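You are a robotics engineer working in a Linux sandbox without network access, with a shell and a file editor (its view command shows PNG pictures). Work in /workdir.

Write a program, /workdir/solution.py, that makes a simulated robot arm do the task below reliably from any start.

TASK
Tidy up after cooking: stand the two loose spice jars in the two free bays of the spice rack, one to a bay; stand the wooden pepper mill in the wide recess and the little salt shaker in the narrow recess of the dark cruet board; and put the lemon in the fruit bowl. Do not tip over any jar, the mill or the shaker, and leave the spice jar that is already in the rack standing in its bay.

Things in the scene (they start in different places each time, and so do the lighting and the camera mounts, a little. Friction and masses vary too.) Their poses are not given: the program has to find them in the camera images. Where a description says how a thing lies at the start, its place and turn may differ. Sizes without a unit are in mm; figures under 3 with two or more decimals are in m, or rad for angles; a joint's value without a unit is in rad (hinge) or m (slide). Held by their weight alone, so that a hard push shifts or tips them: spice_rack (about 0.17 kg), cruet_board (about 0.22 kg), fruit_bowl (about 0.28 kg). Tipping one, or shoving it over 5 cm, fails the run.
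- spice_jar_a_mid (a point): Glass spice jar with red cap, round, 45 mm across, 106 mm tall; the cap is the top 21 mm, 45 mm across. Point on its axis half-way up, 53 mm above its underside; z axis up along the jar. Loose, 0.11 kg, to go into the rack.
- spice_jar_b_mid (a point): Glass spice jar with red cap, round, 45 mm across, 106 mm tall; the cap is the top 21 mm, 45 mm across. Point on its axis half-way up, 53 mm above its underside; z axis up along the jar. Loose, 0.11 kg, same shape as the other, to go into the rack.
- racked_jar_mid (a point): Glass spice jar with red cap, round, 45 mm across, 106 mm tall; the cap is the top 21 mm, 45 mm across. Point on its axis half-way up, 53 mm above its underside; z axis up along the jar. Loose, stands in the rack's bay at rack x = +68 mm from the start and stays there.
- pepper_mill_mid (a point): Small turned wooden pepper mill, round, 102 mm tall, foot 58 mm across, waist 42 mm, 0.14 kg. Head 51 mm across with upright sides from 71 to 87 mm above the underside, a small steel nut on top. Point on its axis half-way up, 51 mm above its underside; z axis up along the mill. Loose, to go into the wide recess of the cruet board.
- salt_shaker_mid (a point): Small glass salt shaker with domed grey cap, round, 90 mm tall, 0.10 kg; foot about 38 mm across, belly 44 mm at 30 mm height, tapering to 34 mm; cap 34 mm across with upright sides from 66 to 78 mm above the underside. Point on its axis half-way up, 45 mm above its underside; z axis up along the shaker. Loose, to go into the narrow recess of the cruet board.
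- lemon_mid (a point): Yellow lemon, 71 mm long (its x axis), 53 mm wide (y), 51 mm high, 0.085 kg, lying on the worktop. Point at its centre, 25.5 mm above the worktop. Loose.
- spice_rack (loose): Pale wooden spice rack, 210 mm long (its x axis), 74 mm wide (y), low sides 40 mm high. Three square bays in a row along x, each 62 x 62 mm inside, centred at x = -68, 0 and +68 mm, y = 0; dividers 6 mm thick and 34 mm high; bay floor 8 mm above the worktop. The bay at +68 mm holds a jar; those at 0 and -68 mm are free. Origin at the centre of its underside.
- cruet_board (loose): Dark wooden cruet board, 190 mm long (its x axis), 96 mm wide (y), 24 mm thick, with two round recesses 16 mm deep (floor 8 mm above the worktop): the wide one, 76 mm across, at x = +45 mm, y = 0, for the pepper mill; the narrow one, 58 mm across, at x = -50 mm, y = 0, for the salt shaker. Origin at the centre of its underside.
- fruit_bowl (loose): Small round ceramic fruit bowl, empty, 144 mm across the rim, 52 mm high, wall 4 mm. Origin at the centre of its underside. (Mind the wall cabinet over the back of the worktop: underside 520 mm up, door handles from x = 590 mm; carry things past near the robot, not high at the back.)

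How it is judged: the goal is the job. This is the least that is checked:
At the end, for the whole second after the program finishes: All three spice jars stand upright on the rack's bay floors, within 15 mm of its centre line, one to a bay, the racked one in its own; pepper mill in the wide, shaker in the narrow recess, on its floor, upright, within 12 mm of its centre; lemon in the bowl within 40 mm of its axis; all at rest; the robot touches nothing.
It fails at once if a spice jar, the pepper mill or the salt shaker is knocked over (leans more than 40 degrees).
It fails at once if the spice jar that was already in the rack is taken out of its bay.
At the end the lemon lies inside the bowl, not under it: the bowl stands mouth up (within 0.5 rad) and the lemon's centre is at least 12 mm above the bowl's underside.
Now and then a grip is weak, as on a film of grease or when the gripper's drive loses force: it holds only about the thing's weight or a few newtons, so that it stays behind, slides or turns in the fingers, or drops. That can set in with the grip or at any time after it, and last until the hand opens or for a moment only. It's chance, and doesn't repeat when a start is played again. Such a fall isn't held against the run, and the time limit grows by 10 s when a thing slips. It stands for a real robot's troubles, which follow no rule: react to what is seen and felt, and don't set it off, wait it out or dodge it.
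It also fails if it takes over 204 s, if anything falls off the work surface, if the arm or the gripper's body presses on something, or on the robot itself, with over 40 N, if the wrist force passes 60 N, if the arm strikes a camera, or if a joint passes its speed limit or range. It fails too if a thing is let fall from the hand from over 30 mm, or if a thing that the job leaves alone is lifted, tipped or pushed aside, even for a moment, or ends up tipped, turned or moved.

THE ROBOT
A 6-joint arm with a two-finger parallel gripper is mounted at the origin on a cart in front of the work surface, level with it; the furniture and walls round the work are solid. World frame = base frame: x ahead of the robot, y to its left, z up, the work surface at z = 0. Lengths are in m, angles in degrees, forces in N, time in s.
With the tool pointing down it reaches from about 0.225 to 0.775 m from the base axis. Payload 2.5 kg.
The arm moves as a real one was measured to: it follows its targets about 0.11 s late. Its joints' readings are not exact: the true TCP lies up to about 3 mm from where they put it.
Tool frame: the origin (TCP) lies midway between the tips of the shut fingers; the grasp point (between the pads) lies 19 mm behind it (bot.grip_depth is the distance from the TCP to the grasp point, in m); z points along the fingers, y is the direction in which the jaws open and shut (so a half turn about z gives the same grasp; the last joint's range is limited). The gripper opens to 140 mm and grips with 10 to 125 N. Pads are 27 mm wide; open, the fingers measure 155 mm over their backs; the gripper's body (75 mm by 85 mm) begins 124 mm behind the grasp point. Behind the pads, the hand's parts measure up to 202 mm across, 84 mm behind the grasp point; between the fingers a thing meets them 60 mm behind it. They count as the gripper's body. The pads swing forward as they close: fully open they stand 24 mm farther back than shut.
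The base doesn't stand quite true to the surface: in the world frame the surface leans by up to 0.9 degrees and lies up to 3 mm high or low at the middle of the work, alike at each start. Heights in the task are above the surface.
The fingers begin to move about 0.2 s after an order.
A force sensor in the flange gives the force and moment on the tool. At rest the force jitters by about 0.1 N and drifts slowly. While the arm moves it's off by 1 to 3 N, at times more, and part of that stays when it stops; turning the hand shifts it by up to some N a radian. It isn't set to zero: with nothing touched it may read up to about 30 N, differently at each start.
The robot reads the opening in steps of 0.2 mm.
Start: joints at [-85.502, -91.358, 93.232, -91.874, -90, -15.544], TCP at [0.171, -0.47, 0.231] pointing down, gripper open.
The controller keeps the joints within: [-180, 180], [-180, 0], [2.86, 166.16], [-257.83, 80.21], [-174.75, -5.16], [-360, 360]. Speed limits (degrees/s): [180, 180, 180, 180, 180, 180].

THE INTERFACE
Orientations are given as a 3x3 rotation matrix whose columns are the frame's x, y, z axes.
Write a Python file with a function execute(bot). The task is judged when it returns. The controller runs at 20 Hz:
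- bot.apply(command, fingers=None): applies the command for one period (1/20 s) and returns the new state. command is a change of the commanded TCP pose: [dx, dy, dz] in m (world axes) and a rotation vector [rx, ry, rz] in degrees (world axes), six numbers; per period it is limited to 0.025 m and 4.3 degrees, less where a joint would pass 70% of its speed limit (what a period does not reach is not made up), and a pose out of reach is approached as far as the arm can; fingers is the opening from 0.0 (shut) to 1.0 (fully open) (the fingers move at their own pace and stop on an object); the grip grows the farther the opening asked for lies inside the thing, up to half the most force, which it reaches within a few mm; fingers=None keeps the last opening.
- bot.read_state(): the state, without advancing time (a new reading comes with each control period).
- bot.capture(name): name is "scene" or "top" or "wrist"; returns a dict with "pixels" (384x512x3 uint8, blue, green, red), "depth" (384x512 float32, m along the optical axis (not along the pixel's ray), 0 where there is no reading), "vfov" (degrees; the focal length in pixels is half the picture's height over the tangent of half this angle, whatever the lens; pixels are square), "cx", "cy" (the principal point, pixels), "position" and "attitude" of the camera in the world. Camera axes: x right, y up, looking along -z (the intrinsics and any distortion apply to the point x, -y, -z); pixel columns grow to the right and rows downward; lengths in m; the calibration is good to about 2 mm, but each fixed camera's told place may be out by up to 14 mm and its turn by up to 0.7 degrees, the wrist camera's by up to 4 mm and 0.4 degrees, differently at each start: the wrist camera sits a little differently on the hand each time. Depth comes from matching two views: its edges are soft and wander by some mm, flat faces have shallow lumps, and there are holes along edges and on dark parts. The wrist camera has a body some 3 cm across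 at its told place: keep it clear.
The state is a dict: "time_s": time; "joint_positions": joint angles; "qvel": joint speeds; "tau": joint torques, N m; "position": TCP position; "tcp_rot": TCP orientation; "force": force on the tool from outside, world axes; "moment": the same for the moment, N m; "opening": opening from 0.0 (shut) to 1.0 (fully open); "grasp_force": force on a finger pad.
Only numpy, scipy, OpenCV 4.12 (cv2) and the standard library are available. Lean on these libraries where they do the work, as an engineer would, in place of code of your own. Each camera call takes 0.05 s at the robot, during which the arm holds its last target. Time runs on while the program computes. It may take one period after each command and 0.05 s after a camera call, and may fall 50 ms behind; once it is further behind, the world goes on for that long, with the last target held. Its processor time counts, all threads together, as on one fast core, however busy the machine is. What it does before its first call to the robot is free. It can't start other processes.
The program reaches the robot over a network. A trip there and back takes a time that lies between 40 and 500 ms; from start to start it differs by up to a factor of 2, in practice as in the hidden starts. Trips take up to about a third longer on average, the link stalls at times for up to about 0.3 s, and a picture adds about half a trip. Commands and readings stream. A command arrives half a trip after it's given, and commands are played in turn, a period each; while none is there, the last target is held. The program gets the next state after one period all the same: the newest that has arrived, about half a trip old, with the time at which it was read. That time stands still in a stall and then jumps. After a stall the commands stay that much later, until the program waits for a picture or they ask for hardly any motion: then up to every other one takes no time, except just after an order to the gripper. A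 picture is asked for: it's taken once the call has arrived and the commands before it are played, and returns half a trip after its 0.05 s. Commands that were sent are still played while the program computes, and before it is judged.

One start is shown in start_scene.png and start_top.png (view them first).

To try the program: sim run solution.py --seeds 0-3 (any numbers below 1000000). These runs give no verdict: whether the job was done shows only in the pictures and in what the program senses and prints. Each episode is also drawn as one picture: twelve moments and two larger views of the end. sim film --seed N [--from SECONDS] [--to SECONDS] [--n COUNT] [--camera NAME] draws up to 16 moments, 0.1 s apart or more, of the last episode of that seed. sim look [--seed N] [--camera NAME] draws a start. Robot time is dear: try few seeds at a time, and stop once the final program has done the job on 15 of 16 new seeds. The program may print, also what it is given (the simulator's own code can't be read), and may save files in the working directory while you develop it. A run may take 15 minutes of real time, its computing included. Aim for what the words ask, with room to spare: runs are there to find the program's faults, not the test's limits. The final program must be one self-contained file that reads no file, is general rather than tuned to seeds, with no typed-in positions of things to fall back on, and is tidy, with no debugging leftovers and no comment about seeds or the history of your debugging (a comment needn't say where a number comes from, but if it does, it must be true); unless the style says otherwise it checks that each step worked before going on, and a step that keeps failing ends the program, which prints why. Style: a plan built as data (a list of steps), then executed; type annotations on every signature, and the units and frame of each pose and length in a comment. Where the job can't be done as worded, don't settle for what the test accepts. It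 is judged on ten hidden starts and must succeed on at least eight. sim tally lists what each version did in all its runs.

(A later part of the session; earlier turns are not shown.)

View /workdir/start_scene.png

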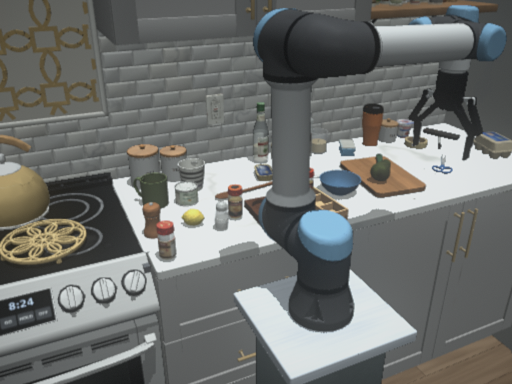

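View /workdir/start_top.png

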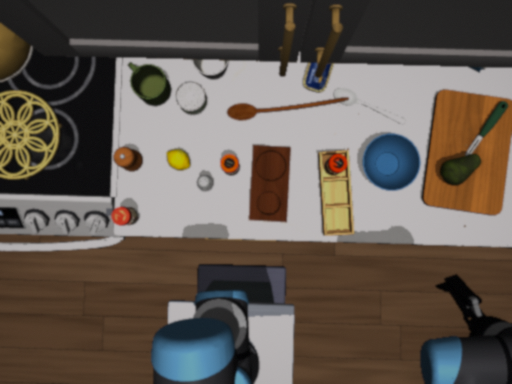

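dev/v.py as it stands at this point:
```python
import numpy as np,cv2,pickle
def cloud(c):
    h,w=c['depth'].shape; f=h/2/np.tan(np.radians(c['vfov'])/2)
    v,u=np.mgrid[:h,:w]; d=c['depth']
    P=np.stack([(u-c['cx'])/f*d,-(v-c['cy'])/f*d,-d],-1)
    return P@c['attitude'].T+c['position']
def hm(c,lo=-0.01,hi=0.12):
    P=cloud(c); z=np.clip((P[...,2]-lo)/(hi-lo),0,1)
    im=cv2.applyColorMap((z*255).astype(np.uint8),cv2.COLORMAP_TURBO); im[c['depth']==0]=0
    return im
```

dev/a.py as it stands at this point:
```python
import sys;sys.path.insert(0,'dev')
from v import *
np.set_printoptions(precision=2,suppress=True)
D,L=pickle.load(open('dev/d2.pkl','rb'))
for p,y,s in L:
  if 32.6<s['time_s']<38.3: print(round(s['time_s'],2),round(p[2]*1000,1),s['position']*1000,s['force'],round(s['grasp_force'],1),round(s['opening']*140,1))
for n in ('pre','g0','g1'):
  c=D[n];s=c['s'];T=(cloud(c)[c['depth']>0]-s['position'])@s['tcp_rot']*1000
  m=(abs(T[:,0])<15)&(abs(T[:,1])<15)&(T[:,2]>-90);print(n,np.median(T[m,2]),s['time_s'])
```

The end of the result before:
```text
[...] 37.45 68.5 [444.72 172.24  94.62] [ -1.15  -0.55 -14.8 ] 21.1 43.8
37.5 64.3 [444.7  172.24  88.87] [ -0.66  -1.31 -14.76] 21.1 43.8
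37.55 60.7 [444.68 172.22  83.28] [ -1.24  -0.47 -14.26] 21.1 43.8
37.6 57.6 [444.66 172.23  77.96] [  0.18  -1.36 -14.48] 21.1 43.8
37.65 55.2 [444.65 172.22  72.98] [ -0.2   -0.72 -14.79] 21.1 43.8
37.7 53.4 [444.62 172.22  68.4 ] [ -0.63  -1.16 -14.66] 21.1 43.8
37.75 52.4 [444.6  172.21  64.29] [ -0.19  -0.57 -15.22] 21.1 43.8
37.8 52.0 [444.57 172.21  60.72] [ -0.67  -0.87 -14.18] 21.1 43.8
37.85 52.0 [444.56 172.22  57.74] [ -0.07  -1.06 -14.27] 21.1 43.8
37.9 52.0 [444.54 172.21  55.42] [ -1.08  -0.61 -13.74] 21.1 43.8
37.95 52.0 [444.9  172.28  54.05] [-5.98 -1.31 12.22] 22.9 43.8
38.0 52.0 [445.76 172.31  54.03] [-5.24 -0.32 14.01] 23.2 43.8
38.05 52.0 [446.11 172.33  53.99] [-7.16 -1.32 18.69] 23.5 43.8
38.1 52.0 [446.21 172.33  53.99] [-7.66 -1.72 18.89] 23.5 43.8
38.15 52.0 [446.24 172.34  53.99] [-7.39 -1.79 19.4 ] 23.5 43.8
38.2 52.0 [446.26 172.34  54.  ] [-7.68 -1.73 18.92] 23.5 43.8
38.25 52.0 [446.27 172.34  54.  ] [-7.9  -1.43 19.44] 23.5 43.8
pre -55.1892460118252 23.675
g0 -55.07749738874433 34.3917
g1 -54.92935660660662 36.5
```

```bash
cd /workdir; cat > dev/a.py <<'E'
import sys;sys.path.insert(0,'dev')
from v import *
D,L=pickle.load(open('dev/d2.pkl','rb'))
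def pts(n):
  c=D[n];P=cloud(c)[c['depth']>0.25]
  Q=P[(abs(P[:,2])<.012)&(P[:,1]<.3)&(P[:,0]>.31)]
  for t in (.006,.003,.002,.002):
    A=np.c_[Q[:,:2],np.ones(len(Q))];w=np.linalg.lstsq(A,Q[:,2],rcond=None)[0];Q=Q[abs(Q[:,2]-A@w)<t]
  P[:,2]-=P[:,:2]@w[:2]+w[2];return P
out=[]
for n,g,h in (('v3',(.35,.23),.08),('y0',(.455,.10),.07),('v0',(.5,-.35),.044)):
  P=pts(n);R=.09 if n=='v0' else .04
  for k in range(3):
    Q=P[(np.linalg.norm(P[:,:2]-g,axis=1)<R)&(P[:,2]>h)];g=np.array(cv2.minEnclosingCircle(Q[:,:2].astype('f4')*1000)[0])/1000
  im=np.full((500,400,3),255,'u1')
  for z in range(0,125,10):cv2.line(im,(0,480-z*4),(400,480-z*4),(220,220,220));cv2.line(im,(z*4,0),(z*4,500),(220,220,220))
  for m,col in ((n,(0,0,255)),('v1',(255,0,0)),('v2',(0,160,0))):
    P=pts(m);r=np.linalg.norm(P[:,:2]-g,axis=1)
    for a,z in zip(r[r<R],P[r<R,2]):cv2.circle(im,(int(a*4000),int(480-z*4000)),0,col)
  out.append(im);print(g)
cv2.imwrite('m.png',np.vstack([np.hstack(out),cv2.resize(D['v1']['pixels'][60:230,0:240],(1200,600),interpolation=cv2.INTER_CUBIC)]))
E
python3 dev/a.py
```

View /workdir/m.png

```text
[0.37493222 0.23560265]
[0.45883743 0.0975152 ]
[ 0.51145602 -0.36706644]
```

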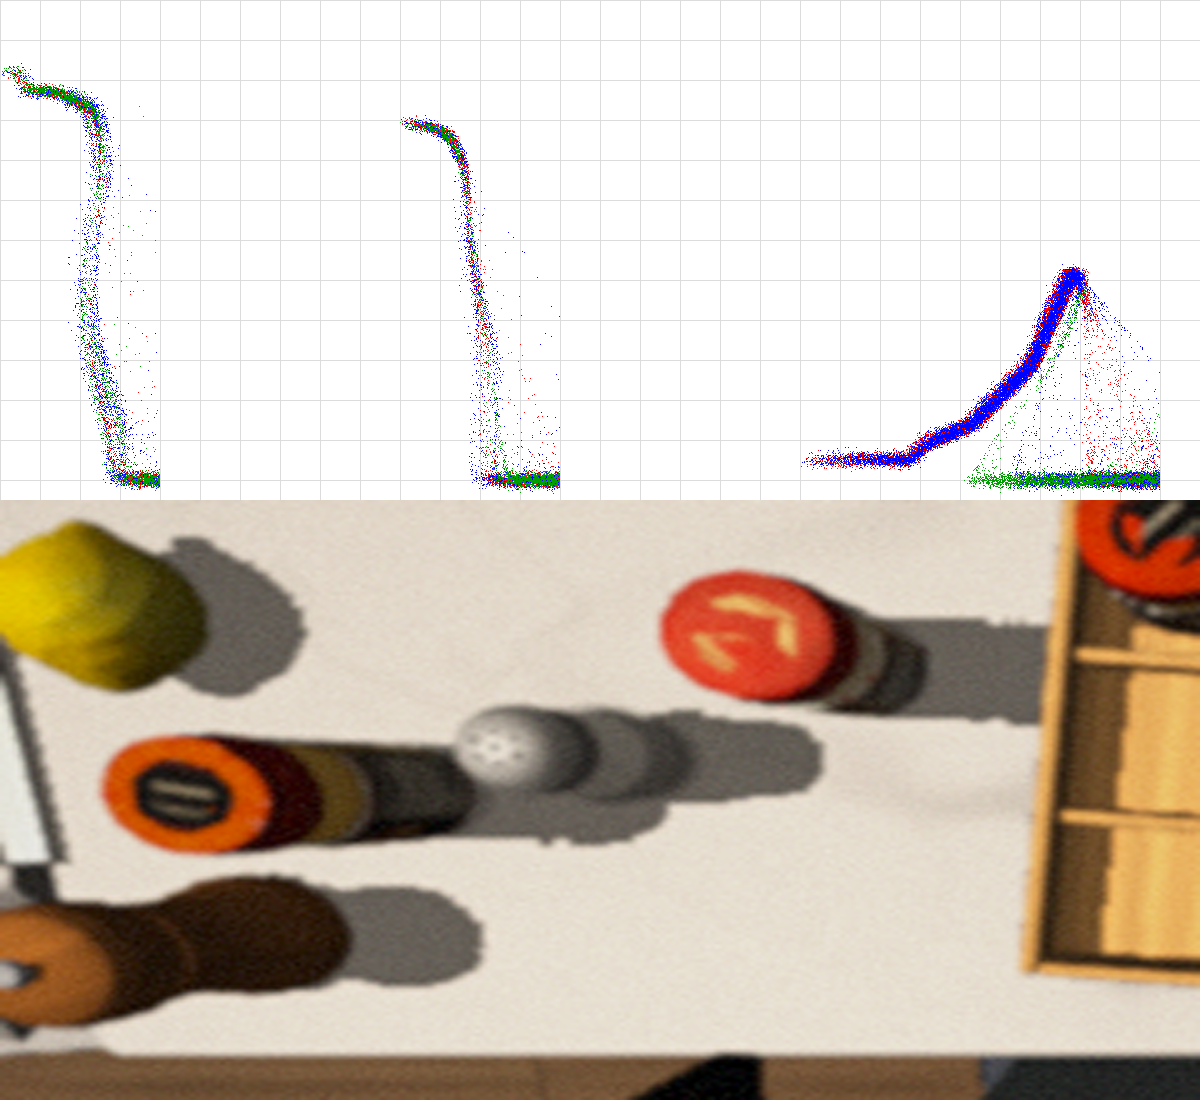

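```bash
cd /workdir; cat > solution.py <<'E'
"""Tidy the worktop: jars into the rack, mill and shaker onto the cruet board, lemon into the bowl.

Units: lengths in m, angles in degrees, forces in N, times in s.
Frames: positions are in the world (base) frame unless a comment says "tool frame" or
"holder frame". A "height" is measured from the worktop, which is fitted in every picture.
A "yaw" is the direction of a frame's x axis about the world z axis.
"""
from __future__ import annotations

from dataclasses import dataclass
from typing import Any, Callable

import cv2
import numpy as np
from scipy import ndimage
from scipy.optimize import least_squares
from scipy.spatial.transform import Rotation

Array = np.ndarray

# ---------------------------------------------------------------- the robot and its work area
MAX_OPENING = 0.140                      # m between the pads
CAMERA_AHEAD = 0.072                     # m, wrist camera from the TCP along tool x
WORK_AREA = ((0.28, 0.66), (-0.48, 0.42))  # m, world x and y ranges that are searched
SURVEY_X, SURVEY_Z = 0.38, 0.25          # m, world, TCP while surveying
SURVEY_YS = (-0.28, -0.10, 0.08, 0.26)   # m, world, TCP while surveying
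LOOK_Z = 0.165                           # m, world, TCP of the empty hand clear of all things
CARRY_HEIGHT = 0.145                     # m, height of a carried thing's underside
CABINET_X = 0.545                        # m, world, farthest TCP with the wrist up by the cabinet
FAST, SLOW = 0.30, 0.16                  # m/s, peak TCP speeds across and up or down
TURN_SPEED = 70.0                        # degrees/s, peak
PERIOD = 0.05                            # s, control period
SQUEEZE = 0.00042                        # m inside the thing: about 12 N, so that a held thing
#                                          slides in the pads before a contact force gets large
TOUCH_FORCE = 5.0                        # N, change of force that means contact
ATTEMPTS = 4                             # tries at one step before giving up


# ---------------------------------------------------------------- the things and their holders
@dataclass(frozen=True)
class Kind:
    """Shape of a loose thing and how to hold it. All lengths in m."""
    name: str
    top: float         # height of the broad part of its top when it stands on the worktop
    top_band: float    # depth of the slice under the top that is used to find it
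    width: float       # across that slice, and between the pads
    grip: float        # height of the TCP above its underside when held
    rim: tuple[float, float]  # radius and height of the lowest edge seen from above


JAR = Kind("spice jar", 0.106, 0.020, 0.045, 0.050, (0.0225, 0.003))
MILL = Kind("pepper mill", 0.097, 0.020, 0.051, 0.050, (0.029, 0.005))
SHAKER = Kind("salt shaker", 0.088, 0.018, 0.034, 0.062, (0.022, 0.026))
LEMON = Kind("lemon", 0.050, 0.020, 0.053, 0.015, (0.035, 0.025))


def rack_heights(x: Array, y: Array) -> Array:
    """Height (m) of the empty spice rack at x, y (m, holder frame)."""
    inner = (np.abs(x) < 0.099) & (np.abs(y) < 0.031)
    divider = np.abs(np.abs(x) - 0.034) < 0.003
    outer = (np.abs(x) < 0.105) & (np.abs(y) < 0.037)
    return np.select([inner & divider, inner, outer], [0.034, 0.008, 0.040], 0.0)


def board_heights(x: Array, y: Array) -> Array:
    """Height (m) of the empty cruet board at x, y (m, holder frame)."""
    recess = (np.hypot(x - 0.045, y) < 0.038) | (np.hypot(x + 0.050, y) < 0.029)
    outer = (np.abs(x) < 0.095) & (np.abs(y) < 0.048)
    return np.select([recess, outer], [0.008, 0.024], 0.0)


def bowl_heights(x: Array, y: Array) -> Array:
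    """Height (m) of the empty fruit bowl at x, y (m, holder frame)."""
    return np.interp(np.hypot(x, y), [0.027, 0.042, 0.057, 0.066, 0.071, 0.072],
                     [0.005, 0.013, 0.028, 0.051, 0.051, 0.0])


@dataclass(frozen=True)
class Holder:
    """Shape of a holder. Lengths in m."""
    name: str
    heights: Callable[[Array, Array], Array]
    floor: float       # height of the floor that things stand on
    top: float         # height of its highest part
    turns: bool        # whether its yaw matters


RACK = Holder("spice rack", rack_heights, 0.008, 0.040, True)
BOARD = Holder("cruet board", board_heights, 0.008, 0.024, True)
BOWL = Holder("fruit bowl", bowl_heights, 0.005, 0.052, False)


@dataclass(frozen=True)
class Step:
    """One thing to be put in one place."""
    kind: Kind
    holder: Holder
    place: str
    offset: float      # m, the place along x in the holder frame
    tolerance: float   # m, how far from that place the thing may end


PLAN = [
    Step(JAR, RACK, "middle bay", 0.0, 0.012),
    Step(JAR, RACK, "end bay", -0.068, 0.012),
    Step(MILL, BOARD, "wide recess", 0.045, 0.011),
    Step(SHAKER, BOARD, "narrow recess", -0.050, 0.011),
    Step(LEMON, BOWL, "middle", 0.0, 0.030),
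]
RACKED = Step(JAR, RACK, "taken bay", 0.068, 0.015)  # true at the start, and left so


@dataclass(frozen=True)
class Pose:
    """A pose on the worktop."""
    xy: Array          # m, world
    yaw: float         # degrees

    def along(self, offset: float) -> Array:
        """World xy (m) of the point that lies offset (m) along this pose's x axis."""
        return self.xy + offset * heading(self.yaw)

    def local(self, xy: Array) -> Array:
        """World xy (m) of points, in this pose's frame (m)."""
        return (xy - self.xy) @ np.column_stack([heading(self.yaw), heading(self.yaw + 90.0)])


@dataclass(frozen=True)
class Thing:
    """A loose thing as seen."""
    kind: Kind
    pose: Pose         # its centre; the yaw is that of its long side
    base: float        # m, height of its underside
    width: float       # m, across its short side


class Mishap(Exception):
    """A step went wrong in a way that looking and trying again may mend."""


class GiveUp(Exception):
    """The job cannot be finished."""


def heading(yaw: float) -> Array:
    """Unit vector in the world xy plane at yaw (degrees)."""
    return np.array([np.cos(np.radians(yaw)), np.sin(np.radians(yaw))])


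def pointing_down(yaw: float) -> Rotation:
    """Orientation (world) of the tool pointing down with its x axis at yaw (degrees)."""
    return Rotation.from_euler("xz", [180.0, yaw], degrees=True)


def half_turn(yaw: float) -> float:
    """The yaw (degrees) within -90..90 that gives the same grasp."""
    return (yaw + 90.0) % 180.0 - 90.0


# ---------------------------------------------------------------- seeing
@dataclass(frozen=True)
class View:
    """What one wrist picture shows."""
    points: Array      # N x 3, m: world x, world y and height, without the hand and its load
    hsv: Array         # N x 3, OpenCV colours of those points
    plane: Array       # the worktop: world z (m) = plane . (x, y, 1)

    def surface_z(self, xy: Array) -> float:
        """World z (m) of the worktop at xy (m, world)."""
        return float(self.plane @ [*xy, 1.0])


def camera_points(shot: dict[str, Any]) -> Array:
    """Each pixel's point (m, world) by the camera's told pose: rows x columns x 3."""
    depth = shot["depth"]
    focal = depth.shape[0] / 2 / np.tan(np.radians(shot["vfov"]) / 2)
    row, column = np.indices(depth.shape)
    local = np.dstack([(column - shot["cx"]) / focal * depth,
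                       (shot["cy"] - row) / focal * depth, -depth])
    return local @ shot["attitude"].T + shot["position"]


def in_work_area(points: Array) -> Array:
    """Which points (m, world) lie over the work area."""
    (x0, x1), (y0, y1) = WORK_AREA
    return ((points[..., 0] > x0) & (points[..., 0] < x1)
            & (points[..., 1] > y0) & (points[..., 1] < y1))


def make_view(shot: dict[str, Any], shift: Array) -> View:
    """Turn a wrist picture into points over the worktop; shift (m, world) corrects the camera."""
    points = camera_points(shot) + shift
    hsv = cv2.cvtColor(shot["pixels"], cv2.COLOR_BGR2HSV)
    seen = shot["depth"] > 0
    hand = seen & (shot["depth"] < 0.245)
    usable = seen & (cv2.dilate(hand.astype(np.uint8), np.ones((11, 11), np.uint8)) == 0)
    low = usable & in_work_area(points) & (np.abs(points[..., 2]) < 0.018)
    if low.sum() < 1000:
        raise Mishap("the worktop is not in view")
    bright = hsv[..., 2] > 0.5 * np.percentile(hsv[..., 2][low], 90)
    flat = points[low & bright][::7]
    design = np.column_stack([flat[:, :2], np.ones(len(flat))])
    plane = np.array([0.0, 0.0, np.median(flat[:, 2])])
    for band in (0.005, 0.003, 0.002, 0.002):
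        inside = np.abs(flat[:, 2] - design @ plane) < band
        plane = np.linalg.lstsq(design[inside], flat[inside, 2], rcond=None)[0]
    points = points[usable]
    points[:, 2] -= points[:, :2] @ plane[:2] + plane[2]
    return View(points, hsv[usable], plane)


class HeightMap:
    """Several views merged on a grid over the work area: rows along world x, columns along y."""
    CELL = 0.003       # m

    def __init__(self, views: list[View]) -> None:
        self.origin = np.array([low for low, _ in WORK_AREA])  # m, world
        shape = tuple(int((high - low) / self.CELL) + 1 for low, high in WORK_AREA)
        layers = []
        self.yellow = np.zeros(shape, bool)
        for view in views:
            keep = in_work_area(view.points)
            points, hsv = view.points[keep], view.hsv[keep]
            cells = ((points[:, :2] - self.origin) / self.CELL).astype(int)
            layer = np.full(shape, -np.inf)
            np.maximum.at(layer, tuple(cells.T), points[:, 2])
            layers.append(np.where(np.isfinite(layer), layer, np.inf))
            yellow = (hsv[:, 0] > 18) & (hsv[:, 0] < 38) & (hsv[:, 1] > 150)
            self.yellow[tuple(cells[yellow].T)] = True
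        # The lowest reading wins: a slanting view smears tall things over what lies behind them.
        lowest = np.min(layers, axis=0)
        gap, nearest = ndimage.distance_transform_edt(np.isinf(lowest), return_indices=True)
        self.heights = np.where(gap < 3, lowest[tuple(nearest)], 0.0).clip(0.0, 0.2)  # m

    def xy(self, cells: Array) -> Array:
        """World xy (m) of cells given as (row, column)."""
        return self.origin + (np.asarray(cells) + 0.5) * self.CELL

    def blobs(self, mask: Array, least: float) -> list[Array]:
        """Points (m: world xy, height) of each patch of the mask that is wider than least (m)."""
        size = int(least / self.CELL) | 1
        disc = cv2.getStructuringElement(cv2.MORPH_ELLIPSE, (size, size))
        labels, count = ndimage.label(cv2.morphologyEx(mask.astype(np.uint8), cv2.MORPH_OPEN, disc))
        return [np.column_stack([self.xy(np.argwhere(labels == k)), self.heights[labels == k]])
                for k in range(1, count + 1)]


def holder_template(holder: Holder, yaw: float, cell: float) -> tuple[Array, Array]:
    """Heights (m) of a holder at yaw (degrees) on a grid of cell (m), and which cells count."""
    half = round(0.135 / cell)
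    grid = np.moveaxis(np.mgrid[-half:half + 1, -half:half + 1], 0, -1) * cell
    x, y = np.moveaxis(Pose(np.zeros(2), yaw).local(grid), -1, 0)
    heights = holder.heights(x, y)
    counted = ndimage.distance_transform_edt(heights == 0) * cell < 0.010
    return heights, counted


def search_holder(grid: HeightMap, holder: Holder) -> Pose:
    """Rough pose of a holder, by matching its shape at every place and yaw."""
    heights = grid.heights.astype(np.float32)
    low = (heights < holder.top + 0.015).astype(np.float32)
    best_error, best = np.inf, None
    for yaw in np.arange(-180.0, 180.0, 6.0) if holder.turns else [0.0]:
        model, counted = holder_template(holder, yaw, grid.CELL)
        weight = counted.astype(np.float32)
        if holder is RACK:  # its jar is part of the shape, and tells one end from the other
            cells = np.moveaxis(np.indices(model.shape), 0, -1) - model.shape[0] // 2
            jar = Pose(np.zeros(2), yaw).along(RACKED.offset)
            model[np.linalg.norm(cells * grid.CELL - jar, axis=-1) < JAR.width / 2] = 0.055
        model = cv2.GaussianBlur(model.astype(np.float32), (0, 0), 0.8)
        clipped = np.where(low > 0, heights, np.float32(0.055))
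        error = (cv2.filter2D(clipped ** 2, -1, weight, borderType=cv2.BORDER_CONSTANT)
                 - 2 * cv2.filter2D(clipped, -1, weight * model, borderType=cv2.BORDER_CONSTANT)
                 ) / np.sum(weight * model ** 2) + 1.0
        if error.min() < best_error:
            cell = np.unravel_index(error.argmin(), error.shape)
            best_error, best = error.min(), Pose(grid.xy(cell), float(yaw))
    if best_error > 0.4:
        raise Mishap(f"the {holder.name} is not to be seen")
    return best


def fit_holder(view: View, holder: Holder, guess: Pose) -> Pose:
    """Exact pose of a holder, by fitting its shape to a view from above."""
    cell = 0.001  # m
    model, counted = holder_template(holder, 0.0, cell)
    middle = model.shape[0] // 2

    def sample(image: Array, pose: Pose, xy: Array) -> Array:
        return ndimage.map_coordinates(image, (pose.local(xy) / cell + middle).T, order=1)

    def misfit(guessed: Array, image: Array, points: Array) -> Array:
        pose = Pose(guessed[:2] * 1e-3, guessed[2] if holder.turns else 0.0)
        return (sample(image, pose, points[:, :2]) - points[:, 2]) * 1e3

    near = view.points[(np.linalg.norm(view.points[:, :2] - guess.xy, axis=1) < 0.14)
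                       & (view.points[:, 2] < holder.top + 0.005)]
    pose = guess
    for blur, stride in ((4.0, 5), (1.5, 2)):
        points = near[sample(counted.astype(float), pose, near[:, :2]) > 0.5][::stride]
        if len(points) < 200:
            raise Mishap(f"the {holder.name} is out of view")
        fit = least_squares(misfit, [*(pose.xy * 1e3), pose.yaw], loss="soft_l1", f_scale=3.0,
                            args=(cv2.GaussianBlur(model, (0, 0), blur), points), max_nfev=20)
        pose = Pose(fit.x[:2] * 1e-3, fit.x[2] if holder.turns else 0.0)
    if np.median(np.abs(fit.fun)) > 3.0:
        raise Mishap(f"the {holder.name} is not where it was")
    return pose


def outline(xy: Array) -> tuple[Pose, float, float]:
    """Centre and long axis (world), length and width (m) of the hull round points xy (m, world)."""
    moments = cv2.moments(cv2.convexHull((xy * 1e3).astype(np.float32)))
    area = max(moments["m00"], 1e-6)
    spread = np.array([[moments["mu20"], moments["mu11"]], [moments["mu11"], moments["mu02"]]])
    variances, axes = np.linalg.eigh(spread / area)
    width, length = 4e-3 * np.sqrt(variances.clip(0.0))
    centre = np.array([moments["m10"], moments["m01"]]) / area * 1e-3
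    return Pose(centre, np.degrees(np.arctan2(axes[1, 1], axes[0, 1]))), length, width


def measure(points: Array, kind: Kind, guess: Array) -> Thing | None:
    """The thing of this kind near guess (m, world xy) among points (m: world xy, height)."""
    points = points[np.linalg.norm(points[:, :2] - guess, axis=1) < 0.07]
    reach = 0.040 if kind is LEMON else kind.width / 2 + 0.007
    for _ in range(3):
        distance = np.linalg.norm(points[:, :2] - guess, axis=1)
        if np.sum(distance < 0.012) < 10:
            return None
        top = float(np.percentile(points[distance < 0.012, 2], 60))
        upper = points[(distance < reach) & (np.abs(points[:, 2] - top) < kind.top_band)]
        pose, length, width = outline(upper[:, :2])
        guess = pose.xy
    round_enough = kind is LEMON or length - width < 0.009
    if not (round_enough and abs(width - kind.width) < 0.008 and -0.005 < top - kind.top < 0.045):
        return None
    return Thing(kind, pose, top - kind.top, width)


def search_things(grid: HeightMap) -> list[Thing]:
    """All upright jars, mills and shakers, and lemons, each placed to within a few mm."""
    things = []
    for blob in grid.blobs(grid.heights > 0.072, 0.015):
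        top = float(np.percentile(blob[:, 2], 70))
        pose, length, width = outline(blob[blob[:, 2] > top - 0.015, :2])
        kind = min((JAR, MILL, SHAKER), key=lambda k: abs(width - k.width) + min(
            abs(top - k.top - floor) for floor in (0.0, RACK.floor)))
        if abs(width - kind.width) < 0.008 and length - width < 0.012 and top > kind.top - 0.006:
            things.append(Thing(kind, pose, top - kind.top, width))
    for blob in grid.blobs(grid.yellow & (grid.heights > 0.028), 0.027):
        pose, length, width = outline(blob[:, :2])
        if 0.045 < length < 0.085 and 0.038 < width < 0.065:
            things.append(Thing(LEMON, pose, float(blob[:, 2].max()) - LEMON.top, width))
    return things


def hand_clearance(obstacles: Array, pose: Pose, tips: float, opening: float) -> float:
    """Room (m) round the hand coming down at pose until its fingertips are at height tips (m).

    obstacles: N x 3 (m: world xy, height); opening in m.
    """
    parts = (  # m, tool frame: half size along x, half size along y, distance behind the tips
        (0.014, opening / 2 + 0.009, 0.0),
        (0.020, opening / 2 + 0.032, 0.058),
        (0.045, 0.075, 0.135))
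    local = np.abs(pose.local(obstacles[:, :2]))
    gaps = [np.linalg.norm(np.column_stack([local - [x, y], tips + behind - obstacles[:, 2]])
                           .clip(0.0), axis=1) for x, y, behind in parts]
    return float(np.sort(np.append(np.min(gaps, axis=0), [1.0] * 3))[2])  # two strays are let by


def choose_yaw(view: View, xy: Array, own: float, tips: float, opening: float,
               yaws: Array, liked: float) -> float:
    """The hand's yaw (degrees) among yaws with most room at xy (m, world), near liked if free.

    Points within own (m) of xy belong to the thing itself; tips and opening as for hand_clearance.
    """
    distance = np.linalg.norm(view.points[:, :2] - xy, axis=1)
    obstacles = view.points[(distance > own) & (distance < 0.12) & (view.points[:, 2] > 0.010)][::2]
    room = np.array([hand_clearance(obstacles, Pose(xy, yaw), tips, opening) for yaw in yaws])
    best = int(np.argmax(room.clip(max=0.018) - 4e-5 * np.abs(yaws - liked)))
    if room[best] < 0.002:
        raise Mishap("there is no room for the fingers")
    return float(yaws[best])


# ---------------------------------------------------------------- moving
class Arm:
    """The arm and gripper: keeps the commanded pose, and waits out the link's delay."""

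    def __init__(self, bot: Any) -> None:
        self.bot = bot
        self.state = bot.read_state()
        self.position = np.array(self.state["position"])                # m, world, commanded TCP
        self.rotation = Rotation.from_matrix(self.state["tcp_rot"])     # world, commanded
        self.fingers = MAX_OPENING                                      # m, commanded opening
        self.gripping = False

    @property
    def opening(self) -> float:
        """Measured distance (m) between the pads."""
        return self.state["opening"] * MAX_OPENING

    def tick(self, position: Array | None = None, rotation: Rotation | None = None) -> None:
        """Command a TCP pose (m, world) for one period; what is not given is held."""
        position = self.position if position is None else position
        rotation = self.rotation if rotation is None else rotation
        if self.gripping:
            self.fingers = max(0.0, min(self.fingers, self.opening - SQUEEZE))
        turn = (rotation * self.rotation.inv()).as_rotvec(degrees=True)
        self.state = self.bot.apply([*(position - self.position), *turn],
                                    self.fingers / MAX_OPENING)
        self.position, self.rotation = position, rotation

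    def wait_for(self, done: Callable[[], bool], seconds: float) -> bool:
        """Hold still until done() or for seconds at most; says whether it came true."""
        for _ in range(round(seconds / PERIOD)):
            if done():
                return True
            self.tick()
        return done()

    def arrived(self) -> bool:
        """Whether the arm is seen at rest at the commanded pose."""
        turn = Rotation.from_matrix(self.state["tcp_rot"]) * self.rotation.inv()
        return (np.linalg.norm(self.state["position"] - self.position) < 0.001
                and turn.magnitude() < 0.005 and np.abs(self.state["qvel"]).max() < 0.6)

    def settle(self) -> None:
        """Wait for the arm to catch up."""
        if not self.wait_for(self.arrived, 2.0):
            self.position = np.array(self.state["position"])
            self.rotation = Rotation.from_matrix(self.state["tcp_rot"])
            raise Mishap("the arm did not get where it was sent")

    def move(self, goal: Array, rotation: Rotation | None = None, speed: float = FAST,
             stop: Callable[[], bool] = lambda: False) -> bool:
        """Go straight to goal (m, world TCP) at speed (m/s) at most; False if stop() cut it short."""
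        start, first = self.position, self.rotation
        path = np.asarray(goal) - start
        turn = ((first if rotation is None else rotation) * first.inv()).as_rotvec(degrees=True)
        length = np.linalg.norm(path)
        seconds = max(np.pi / 2 * max(length / speed, np.linalg.norm(turn) / TURN_SPEED),
                      2.2 * np.sqrt(length))
        for share in np.linspace(0.0, 1.0, int(seconds / PERIOD) + 2)[1:]:
            if stop():
                return False
            eased = (1 - np.cos(np.pi * share)) / 2
            self.tick(start + eased * path, Rotation.from_rotvec(eased * turn, degrees=True) * first)
        return True

    def move_z(self, z: float, stop: Callable[[], bool] = lambda: False) -> bool:
        """Go straight up or down to z (m, world); False if stop() cut it short."""
        return self.move(np.array([*self.position[:2], z]), speed=SLOW, stop=stop)

    def force_watch(self, limit: float) -> Callable[[], bool]:
        """A test of whether the upward force on the tool has risen by limit (N) since now."""
        before = self.state["force"][2]
        return lambda: self.state["force"][2] - before > limit

    def lower(self, z: float) -> bool:
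        """From rest, go down to z (m, world) unless something is met; says whether it got there."""
        touching = self.force_watch(TOUCH_FORCE + 3.0)
        if self.move_z(z, touching):
            self.wait_for(lambda: touching() or self.arrived(), 2.0)
        return not touching()

    def feel_down(self, touching: Callable[[], bool], lowest: float) -> bool:
        """Creep down until touching(), not below lowest (m, world z); says whether it touched.

        The command never leads the measured TCP by much, which bounds the force at any delay.
        """
        for _ in range(round(8.0 / PERIOD)):
            if touching() or self.position[2] <= lowest:
                break
            z = max(self.position[2] - 0.0004, self.state["position"][2] - 0.0011)
            self.tick(np.array([*self.position[:2], min(z, self.position[2])]))
        return touching()

    def ease_off(self) -> None:
        """Take the load off a contact by commanding the height at which the TCP came to rest."""
        self.wait_for(lambda: np.abs(self.state["qvel"]).max() < 0.6, 1.0)
        self.move_z(max(self.position[2], self.state["position"][2]))

    def grip(self, width: float) -> bool:
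        """Close lightly on a thing about width (m) across; says whether something is held."""
        def holding() -> bool:
            return self.state["grasp_force"] > 4.0

        for opening in np.arange(width - 0.001, width - 0.010, -0.0012):
            self.fingers = opening
            self.wait_for(lambda: holding() or self.opening < self.fingers + 0.0002, 1.5)
            if holding():
                self.gripping = True
                self.wait_for(lambda: self.state["grasp_force"] > 9.0, 1.0)
                return True
        return False

    def release(self, opening: float) -> None:
        """Open the fingers to opening (m) and wait until they have."""
        self.gripping = False
        self.fingers = opening
        if not self.wait_for(lambda: self.opening > opening - 0.002, 2.5):
            raise GiveUp("the fingers do not open")


# ---------------------------------------------------------------- the job
@dataclass(frozen=True)
class Hold:
    """Where a thing sits in the hand, as the wrist camera shows it. Lengths in m, tool frame."""
    top: float         # its top along z
    foot: float        # the centre of its underside along x


class Job:
    """Carries out the steps of a plan, and keeps what is known of the scene."""

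    def __init__(self, bot: Any) -> None:
        self.arm = Arm(bot)
        self.camera_shift = np.zeros(3)            # m, tool frame: true less told camera place
        self.holders: dict[Holder, Pose] = {}
        self.things: list[Thing] = []

    # -- looking
    def photograph(self) -> View:
        """The view from where the hand is."""
        self.arm.settle()
        return make_view(self.arm.bot.capture("wrist"), self.arm.rotation.apply(self.camera_shift))

    def travel(self, xy: Array, z: float, yaw: float) -> None:
        """Bring the TCP to xy, z (m, world) at yaw (degrees), keeping above all things."""
        if self.arm.position[2] < LOOK_Z - 0.001:
            self.arm.move_z(LOOK_Z)
        self.arm.move(np.array([*xy, z]), pointing_down(yaw))

    def look_at(self, xy: Array, yaw: float = 0.0) -> View:
        """The view from straight above xy (m, world), the hand at yaw (degrees)."""
        tcp = xy - CAMERA_AHEAD * heading(yaw)
        self.travel(np.array([min(tcp[0], CABINET_X), tcp[1]]), LOOK_Z, yaw)
        return self.photograph()

    def survey(self) -> HeightMap:
        """Look along the whole work area and list the things on it."""
        views = []
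        for y in SURVEY_YS if self.arm.position[1] < 0 else SURVEY_YS[::-1]:
            self.travel(np.array([SURVEY_X, y]), SURVEY_Z, 0.0)
            views.append(self.photograph())
        grid = HeightMap(views)
        self.things = search_things(grid)
        return grid

    def prepare(self) -> None:
        """Find everything, and find the wrist camera's offset from two opposite views of a thing."""
        self.arm.fingers = 0.075
        grid = self.survey()
        self.holders = {holder: search_holder(grid, holder) for holder in (RACK, BOARD, BOWL)}
        upright = [thing for thing in self.things if thing.kind is not LEMON]
        if not upright:
            raise Mishap("no jar, mill or shaker is to be seen")
        mark = min(upright, key=lambda thing: np.linalg.norm(thing.pose.xy - self.arm.position[:2]))
        yaws = (-88.0, 88.0)
        seen = [measure(self.look_at(mark.pose.xy, yaw).points, mark.kind, mark.pose.xy)
                for yaw in yaws]
        if None in seen:
            raise Mishap(f"the {mark.kind.name} is not where it was")
        first, second = (pointing_down(yaw).as_matrix()[:2, :2] for yaw in yaws)
        self.camera_shift[:2] += np.linalg.solve(first - second, seen[1].pose.xy - seen[0].pose.xy)

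    def place_of(self, step: Step) -> Array:
        """World xy (m) of a step's place."""
        return self.holders[step.holder].along(step.offset)

    def inspect(self, holder: Holder) -> View:
        """Look at a holder and bring its pose up to date."""
        view = self.look_at(self.holders[holder].xy)
        self.holders[holder] = fit_holder(view, holder, self.holders[holder])
        return view

    def is_done(self, step: Step, view: View) -> bool:
        """Whether the view shows the step's thing on the floor of its place."""
        thing = measure(view.points, step.kind, self.place_of(step))
        return (thing is not None
                and np.linalg.norm(thing.pose.xy - self.place_of(step)) < step.tolerance
                and abs(thing.base - step.holder.floor) < (0.012 if step.kind is LEMON else 0.005))

    def choose_thing(self, step: Step) -> Thing:
        """The nearest thing of the step's kind that is not in another step's place."""
        taken = [self.place_of(other) for other in [*PLAN, RACKED]
                 if other.kind is step.kind and other is not step]
        free = [thing for thing in self.things if thing.kind is step.kind
                and all(np.linalg.norm(thing.pose.xy - xy) > 0.025 for xy in taken)]
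        if not free:
            raise Mishap(f"no loose {step.kind.name} is to be seen")
        return min(free, key=lambda thing: np.linalg.norm(thing.pose.xy - self.place_of(step)))

    def see_hold(self, kind: Kind) -> Hold:
        """How the thing sits in the hand."""
        shot = self.arm.bot.capture("wrist")
        self.arm.tick()
        to_tool = self.arm.rotation.as_matrix()
        camera = (shot["position"] - self.arm.state["position"]) @ to_tool + self.camera_shift
        points = (camera_points(shot)[shot["depth"] > 0] - shot["position"]) @ to_tool + camera
        points = points[np.abs(points[:, 1]) < 0.008]
        crown = points[(np.abs(points[:, 0]) < 0.014) & (np.abs(points[:, 2] + 0.035) < 0.05), 2]
        if len(crown) < 30 or self.arm.opening < kind.width - 0.012:
            raise Mishap(f"the {kind.name} is not in the hand")
        top = float(np.median(crown))
        radius, rim_height = kind.rim
        rim = top + kind.top - rim_height
        body = points[(np.abs(points[:, 0]) < 0.06) & (points[:, 2] > top - 0.01)
                      & (points[:, 2] < rim + 0.008)] - camera
        edge = camera[0] + np.sort(body[:, 0] / body[:, 2])[-4] * (rim - camera[2])
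        return Hold(top, 0.0 if kind is LEMON else edge - radius)

    # -- handling
    def pick(self, rough: Thing, liked_yaw: float) -> tuple[Hold, float]:
        """Grip a thing. Returns its seat in the hand and the TCP's height (m) above its underside."""
        arm, kind = self.arm, rough.kind
        view = self.look_at(rough.pose.xy)
        thing = measure(view.points, kind, rough.pose.xy)
        if thing is None:
            raise Mishap(f"the {kind.name} is not where it was")
        xy = thing.pose.xy
        if kind is LEMON:
            own, yaws = 0.041, half_turn(thing.pose.yaw + np.arange(-10.0, 11.0, 5.0))
            liked_yaw = half_turn(thing.pose.yaw)
        else:
            own, yaws = kind.rim[0] + 0.007, np.arange(-85.0, 86.0, 5.0)
        base = thing.base if thing.base > 0.005 else 0.0
        arm.fingers = kind.width + 0.022
        yaw = choose_yaw(view, xy, own, base + kind.grip, arm.fingers, yaws, liked_yaw)
        self.travel(xy, LOOK_Z, yaw)
        arm.settle()
        if not arm.lower(view.surface_z(xy) + base + kind.grip):
            raise Mishap(f"the fingers met something on the way down to the {kind.name}")
        if not arm.grip(kind.width):
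            raise Mishap(f"the fingers closed without finding the {kind.name}")
        self.things = [other for other in self.things if other is not rough]
        return self.see_hold(kind), kind.grip

    def put(self, step: Step, target: View, yaw: float, seat: Hold, grip: float) -> None:
        """Carry the held thing to its place, stand it there and let go.

        target is the view of the holder, yaw (degrees) the hand's there; seat and grip as from pick.
        """
        arm, kind, xy = self.arm, step.kind, self.place_of(step)
        surface = target.surface_z(xy)
        arm.move_z(CARRY_HEIGHT + grip)
        arm.move(np.array([*xy, CARRY_HEIGHT + grip]), pointing_down(yaw))
        arm.settle()
        hold = self.see_hold(kind)
        print("  hold", seat, hold, arm.state["grasp_force"], arm.opening)  # DEV
        if abs(hold.foot) > 0.002:
            arm.move(np.array([*(xy - hold.foot * heading(yaw)), arm.position[2]]))
            arm.settle()
        floor_z = surface + step.holder.floor + grip + hold.top - seat.top  # m, world, TCP
        touching = arm.force_watch(TOUCH_FORCE)
        if arm.lower(floor_z + 0.003):
            arm.feel_down(touching, floor_z - 0.008)
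        touched = touching()
        arm.ease_off()
        hold = self.see_hold(kind)
        gap = arm.state["position"][2] - (surface + step.holder.floor + grip + hold.top - seat.top)
        print("  down", touched, gap, hold, arm.state["time_s"])  # DEV
        if not touched or gap > (0.012 if kind is LEMON else 0.006):
            raise Mishap(f"the {kind.name} did not come down on the floor of the {step.place}")
        arm.release(arm.opening + (0.010 if kind is LEMON else 0.018))

    def attempt(self, step: Step) -> None:
        """One try at a step, ending with a look at the result."""
        target = self.inspect(step.holder)
        if self.is_done(step, target):
            return
        kind, holder = step.kind, self.holders[step.holder]
        yaw = choose_yaw(target, self.place_of(step), 0.060 if kind is LEMON else 0.03,
                         step.holder.floor + kind.grip, kind.width + 0.018,
                         np.arange(-85.0, 86.0, 5.0), half_turn(holder.yaw))
        seat, grip = self.pick(self.choose_thing(step), yaw)
        self.put(step, target, yaw, seat, grip)
        if not self.is_done(step, self.inspect(step.holder)):
            raise Mishap(f"the {kind.name} does not stand in the {step.place}")

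    def recover(self) -> None:
        """Free the hand and take stock again."""
        self.arm.release(max(self.arm.opening + 0.01, 0.06))
        self.survey()

    def persist(self, title: str, action: Callable[[], None]) -> None:
        """Do an action, recovering and trying again after a mishap."""
        for tries in range(ATTEMPTS):
            try:
                if tries:
                    self.recover()
                action()
                print(f"{self.arm.state['time_s']:.0f} s: {title}: done")
                return
            except Mishap as mishap:
                print(f"{self.arm.state['time_s']:.0f} s: {title}: {mishap}")
        raise GiveUp(f"{title} failed {ATTEMPTS} times")


def execute(bot: Any) -> None:
    """Carry out the plan."""
    job = Job(bot)
    try:
        job.persist("finding the things", job.prepare)
        print(job.camera_shift, job.holders.values(), *job.things, sep="\n")  # DEV
        for step in PLAN:
            job.persist(f"{step.kind.name} to the {step.holder.name}'s {step.place}",
                        lambda: job.attempt(step))
    except GiveUp as reason:
        print(f"Stopped: {reason}")
E
cat > dev/rec.py <<'E'

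_execute = execute
def execute(bot):
    import pickle, time
    class R:
        def __init__(s): s.log=[]; s.shots=[]; s.grip_depth=bot.grip_depth
        def read_state(s): return bot.read_state()
        def apply(s,c,f=None):
            st=bot.apply(c,f); s.log.append((list(c),f,st)); return st
        def capture(s,n):
            c=bot.capture(n); s.shots.append((c,bot.read_state())); return c
    r=R()
    try: _execute(r)
    finally:
        name="/workdir/dev/log_%d.pkl"%(time.time()*1000%1e9)
        pickle.dump((r.log,r.shots),open(name,"wb")); print(name)
E
cat > dev/run.sh <<'E'
cd /workdir; cat solution.py dev/rec.py > dev/cur.py; sim run dev/cur.py --seeds $1
E
cat > dev/a.py <<'E'
import sys;sys.path[:0]=['dev','.']
from v import *
import solution as S,time
D,L=pickle.load(open('dev/d2.pkl','rb'))
t=time.process_time()
V=[S.make_view(D['v%d'%i],np.zeros(3)) for i in range(4)];print(time.process_time()-t)
G=S.HeightMap(V);T=S.search_things(G);print(time.process_time()-t)
for x in T:print(x.kind.name,x.pose,x.base,x.width)
for h in (S.RACK,S.BOARD,S.BOWL):
  p=S.search_holder(G,h);print(h.name,p,time.process_time()-t)
  for v in V[:3]:
    try:print('   ',S.fit_holder(v,h,p),time.process_time()-t)
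    except S.Mishap as e:print(e)
for n in ('y-90','y90','y0'):
  v=S.make_view(D[n],np.zeros(3))
  for x in T:
    m=S.measure(v.points,x.kind,x.pose.xy)
    if m:print(n,m.kind.name,m.pose,m.base,m.width)
cv2.imwrite('m.png',cv2.resize(cv2.applyColorMap((G.heights[::-1,::-1]/.12*255).clip(0,255).astype('u1'),cv2.COLORMAP_TURBO),None,fx=4,fy=4,interpolation=0))
E
python3 dev/a.py
```

View /workdir/m.png

```text
0.097751696
0.12127636499999994
pepper mill Pose(xy=array([0.37247449, 0.23459694]), yaw=np.float64(116.79837486101756)) 8.654721230627604e-05 0.04420996674392869
spice jar Pose(xy=array([0.44194214, 0.17109347]), yaw=np.float64(77.79917543776503)) 0.0009432617495702261 0.04223159950326781
salt shaker Pose(xy=array([0.45735401, 0.09866788]), yaw=np.float64(58.50915022690041)) 0.000494286766463875 0.027109641812061307
spice jar Pose(xy=array([0.49669195, 0.02133282]), yaw=np.float64(92.96474964403097)) 0.0011195690422393656 0.040480372845730875
lemon Pose(xy=array([0.51820061, 0.24627189]), yaw=np.float64(177.00727671224104)) 0.0017207455500683894 0.04799967926291778
spice rack Pose(xy=array([ 0.4615, -0.0765]), yaw=-6.0) 0.37434098299999996
the spice rack is not where it was
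    Pose(xy=array([ 0.46069846, -0.07659876]), yaw=np.float64(-5.509837102948935)) 0.4230923409999998
    Pose(xy=array([ 0.46187059, -0.07678606]), yaw=np.float64(-5.41827221619332)) 0.4435933689999998
cruet board Pose(xy=array([ 0.4915, -0.2205]), yaw=-6.0) 0.699525958
    Pose(xy=array([ 0.49157668, -0.22142698]), yaw=np.float64(-6.031605531874172)) 0.7304712699999998
    Pose(xy=array([ 0.49264152, -0.22179826]), yaw=np.float64(-6.173394143025523)) 0.7658406529999999
    Pose(xy=array([ 0.49353696, -0.22163386]), yaw=np.float64(-6.159304380673116)) 0.7937053439999999
fruit bowl Pose(xy=array([ 0.5125, -0.3735]), yaw=0.0) 0.7982874759999998
    Pose(xy=array([ 0.5111707 , -0.36642092]), yaw=0.0) 0.827695817
    Pose(xy=array([ 0.51178444, -0.3677003 ]), yaw=0.0) 0.8587132389999999
the fruit bowl is out of view
y-90 pepper mill Pose(xy=array([0.3754135, 0.2389665]), yaw=np.float64(134.26774353316262)) 0.0009854014244918552 0.049690096865594446
y-90 spice jar Pose(xy=array([0.44436174, 0.17480298]), yaw=np.float64(87.48264277567603)) 0.0008282916838217996 0.042758004908464355
y-90 salt shaker Pose(xy=array([0.46135364, 0.10084067]), yaw=np.float64(109.8936667277097)) 0.00023739058968118287 0.03359165382645648
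y-90 lemon Pose(xy=array([0.51945294, 0.24932531]), yaw=np.float64(-175.88484686417243)) 0.0003284023052393392 0.049351323012596406
y90 pepper mill Pose(xy=array([0.37680212, 0.23402426]), yaw=np.float64(131.7003838897515)) 0.0009831499137963329 0.049467202021115306
y90 spice jar Pose(xy=array([0.44529968, 0.1695696 ]), yaw=np.float64(98.13447616362323)) 0.0009040714531383526 0.043405430619705754
y90 salt shaker Pose(xy=array([0.46206871, 0.09605392]), yaw=np.float64(97.90645479326325)) 0.0001510183081992883 0.03223961068775661
y90 spice jar Pose(xy=array([0.50189196, 0.01737767]), yaw=np.float64(111.09172726577233)) 0.0008118004639791343 0.04577013716628072
y90 lemon Pose(xy=array([0.52104084, 0.24445835]), yaw=np.float64(179.2461288102237)) 0.00035679945823181153 0.0490267216800599
y0 pepper mill Pose(xy=array([0.37412993, 0.23570209]), yaw=np.float64(130.4400445135535)) 0.000870098248085871 0.04943279306709119
y0 spice jar Pose(xy=array([0.44231918, 0.17145126]), yaw=np.float64(132.75407052727613)) 0.0009329270205360313 0.04353724072963984
y0 salt shaker Pose(xy=array([0.45937279, 0.09783468]), yaw=np.float64(100.66697226060089)) 0.0002609993463841692 0.03293048794715471
y0 spice jar Pose(xy=array([0.49951348, 0.01864364]), yaw=np.float64(115.1752811815885)) 0.0010076345805195425 0.045722363424581976
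y0 lemon Pose(xy=array([0.51845144, 0.24637111]), yaw=np.float64(-178.4686141693015)) 0.00042409493397537606 0.04909180766332759
```

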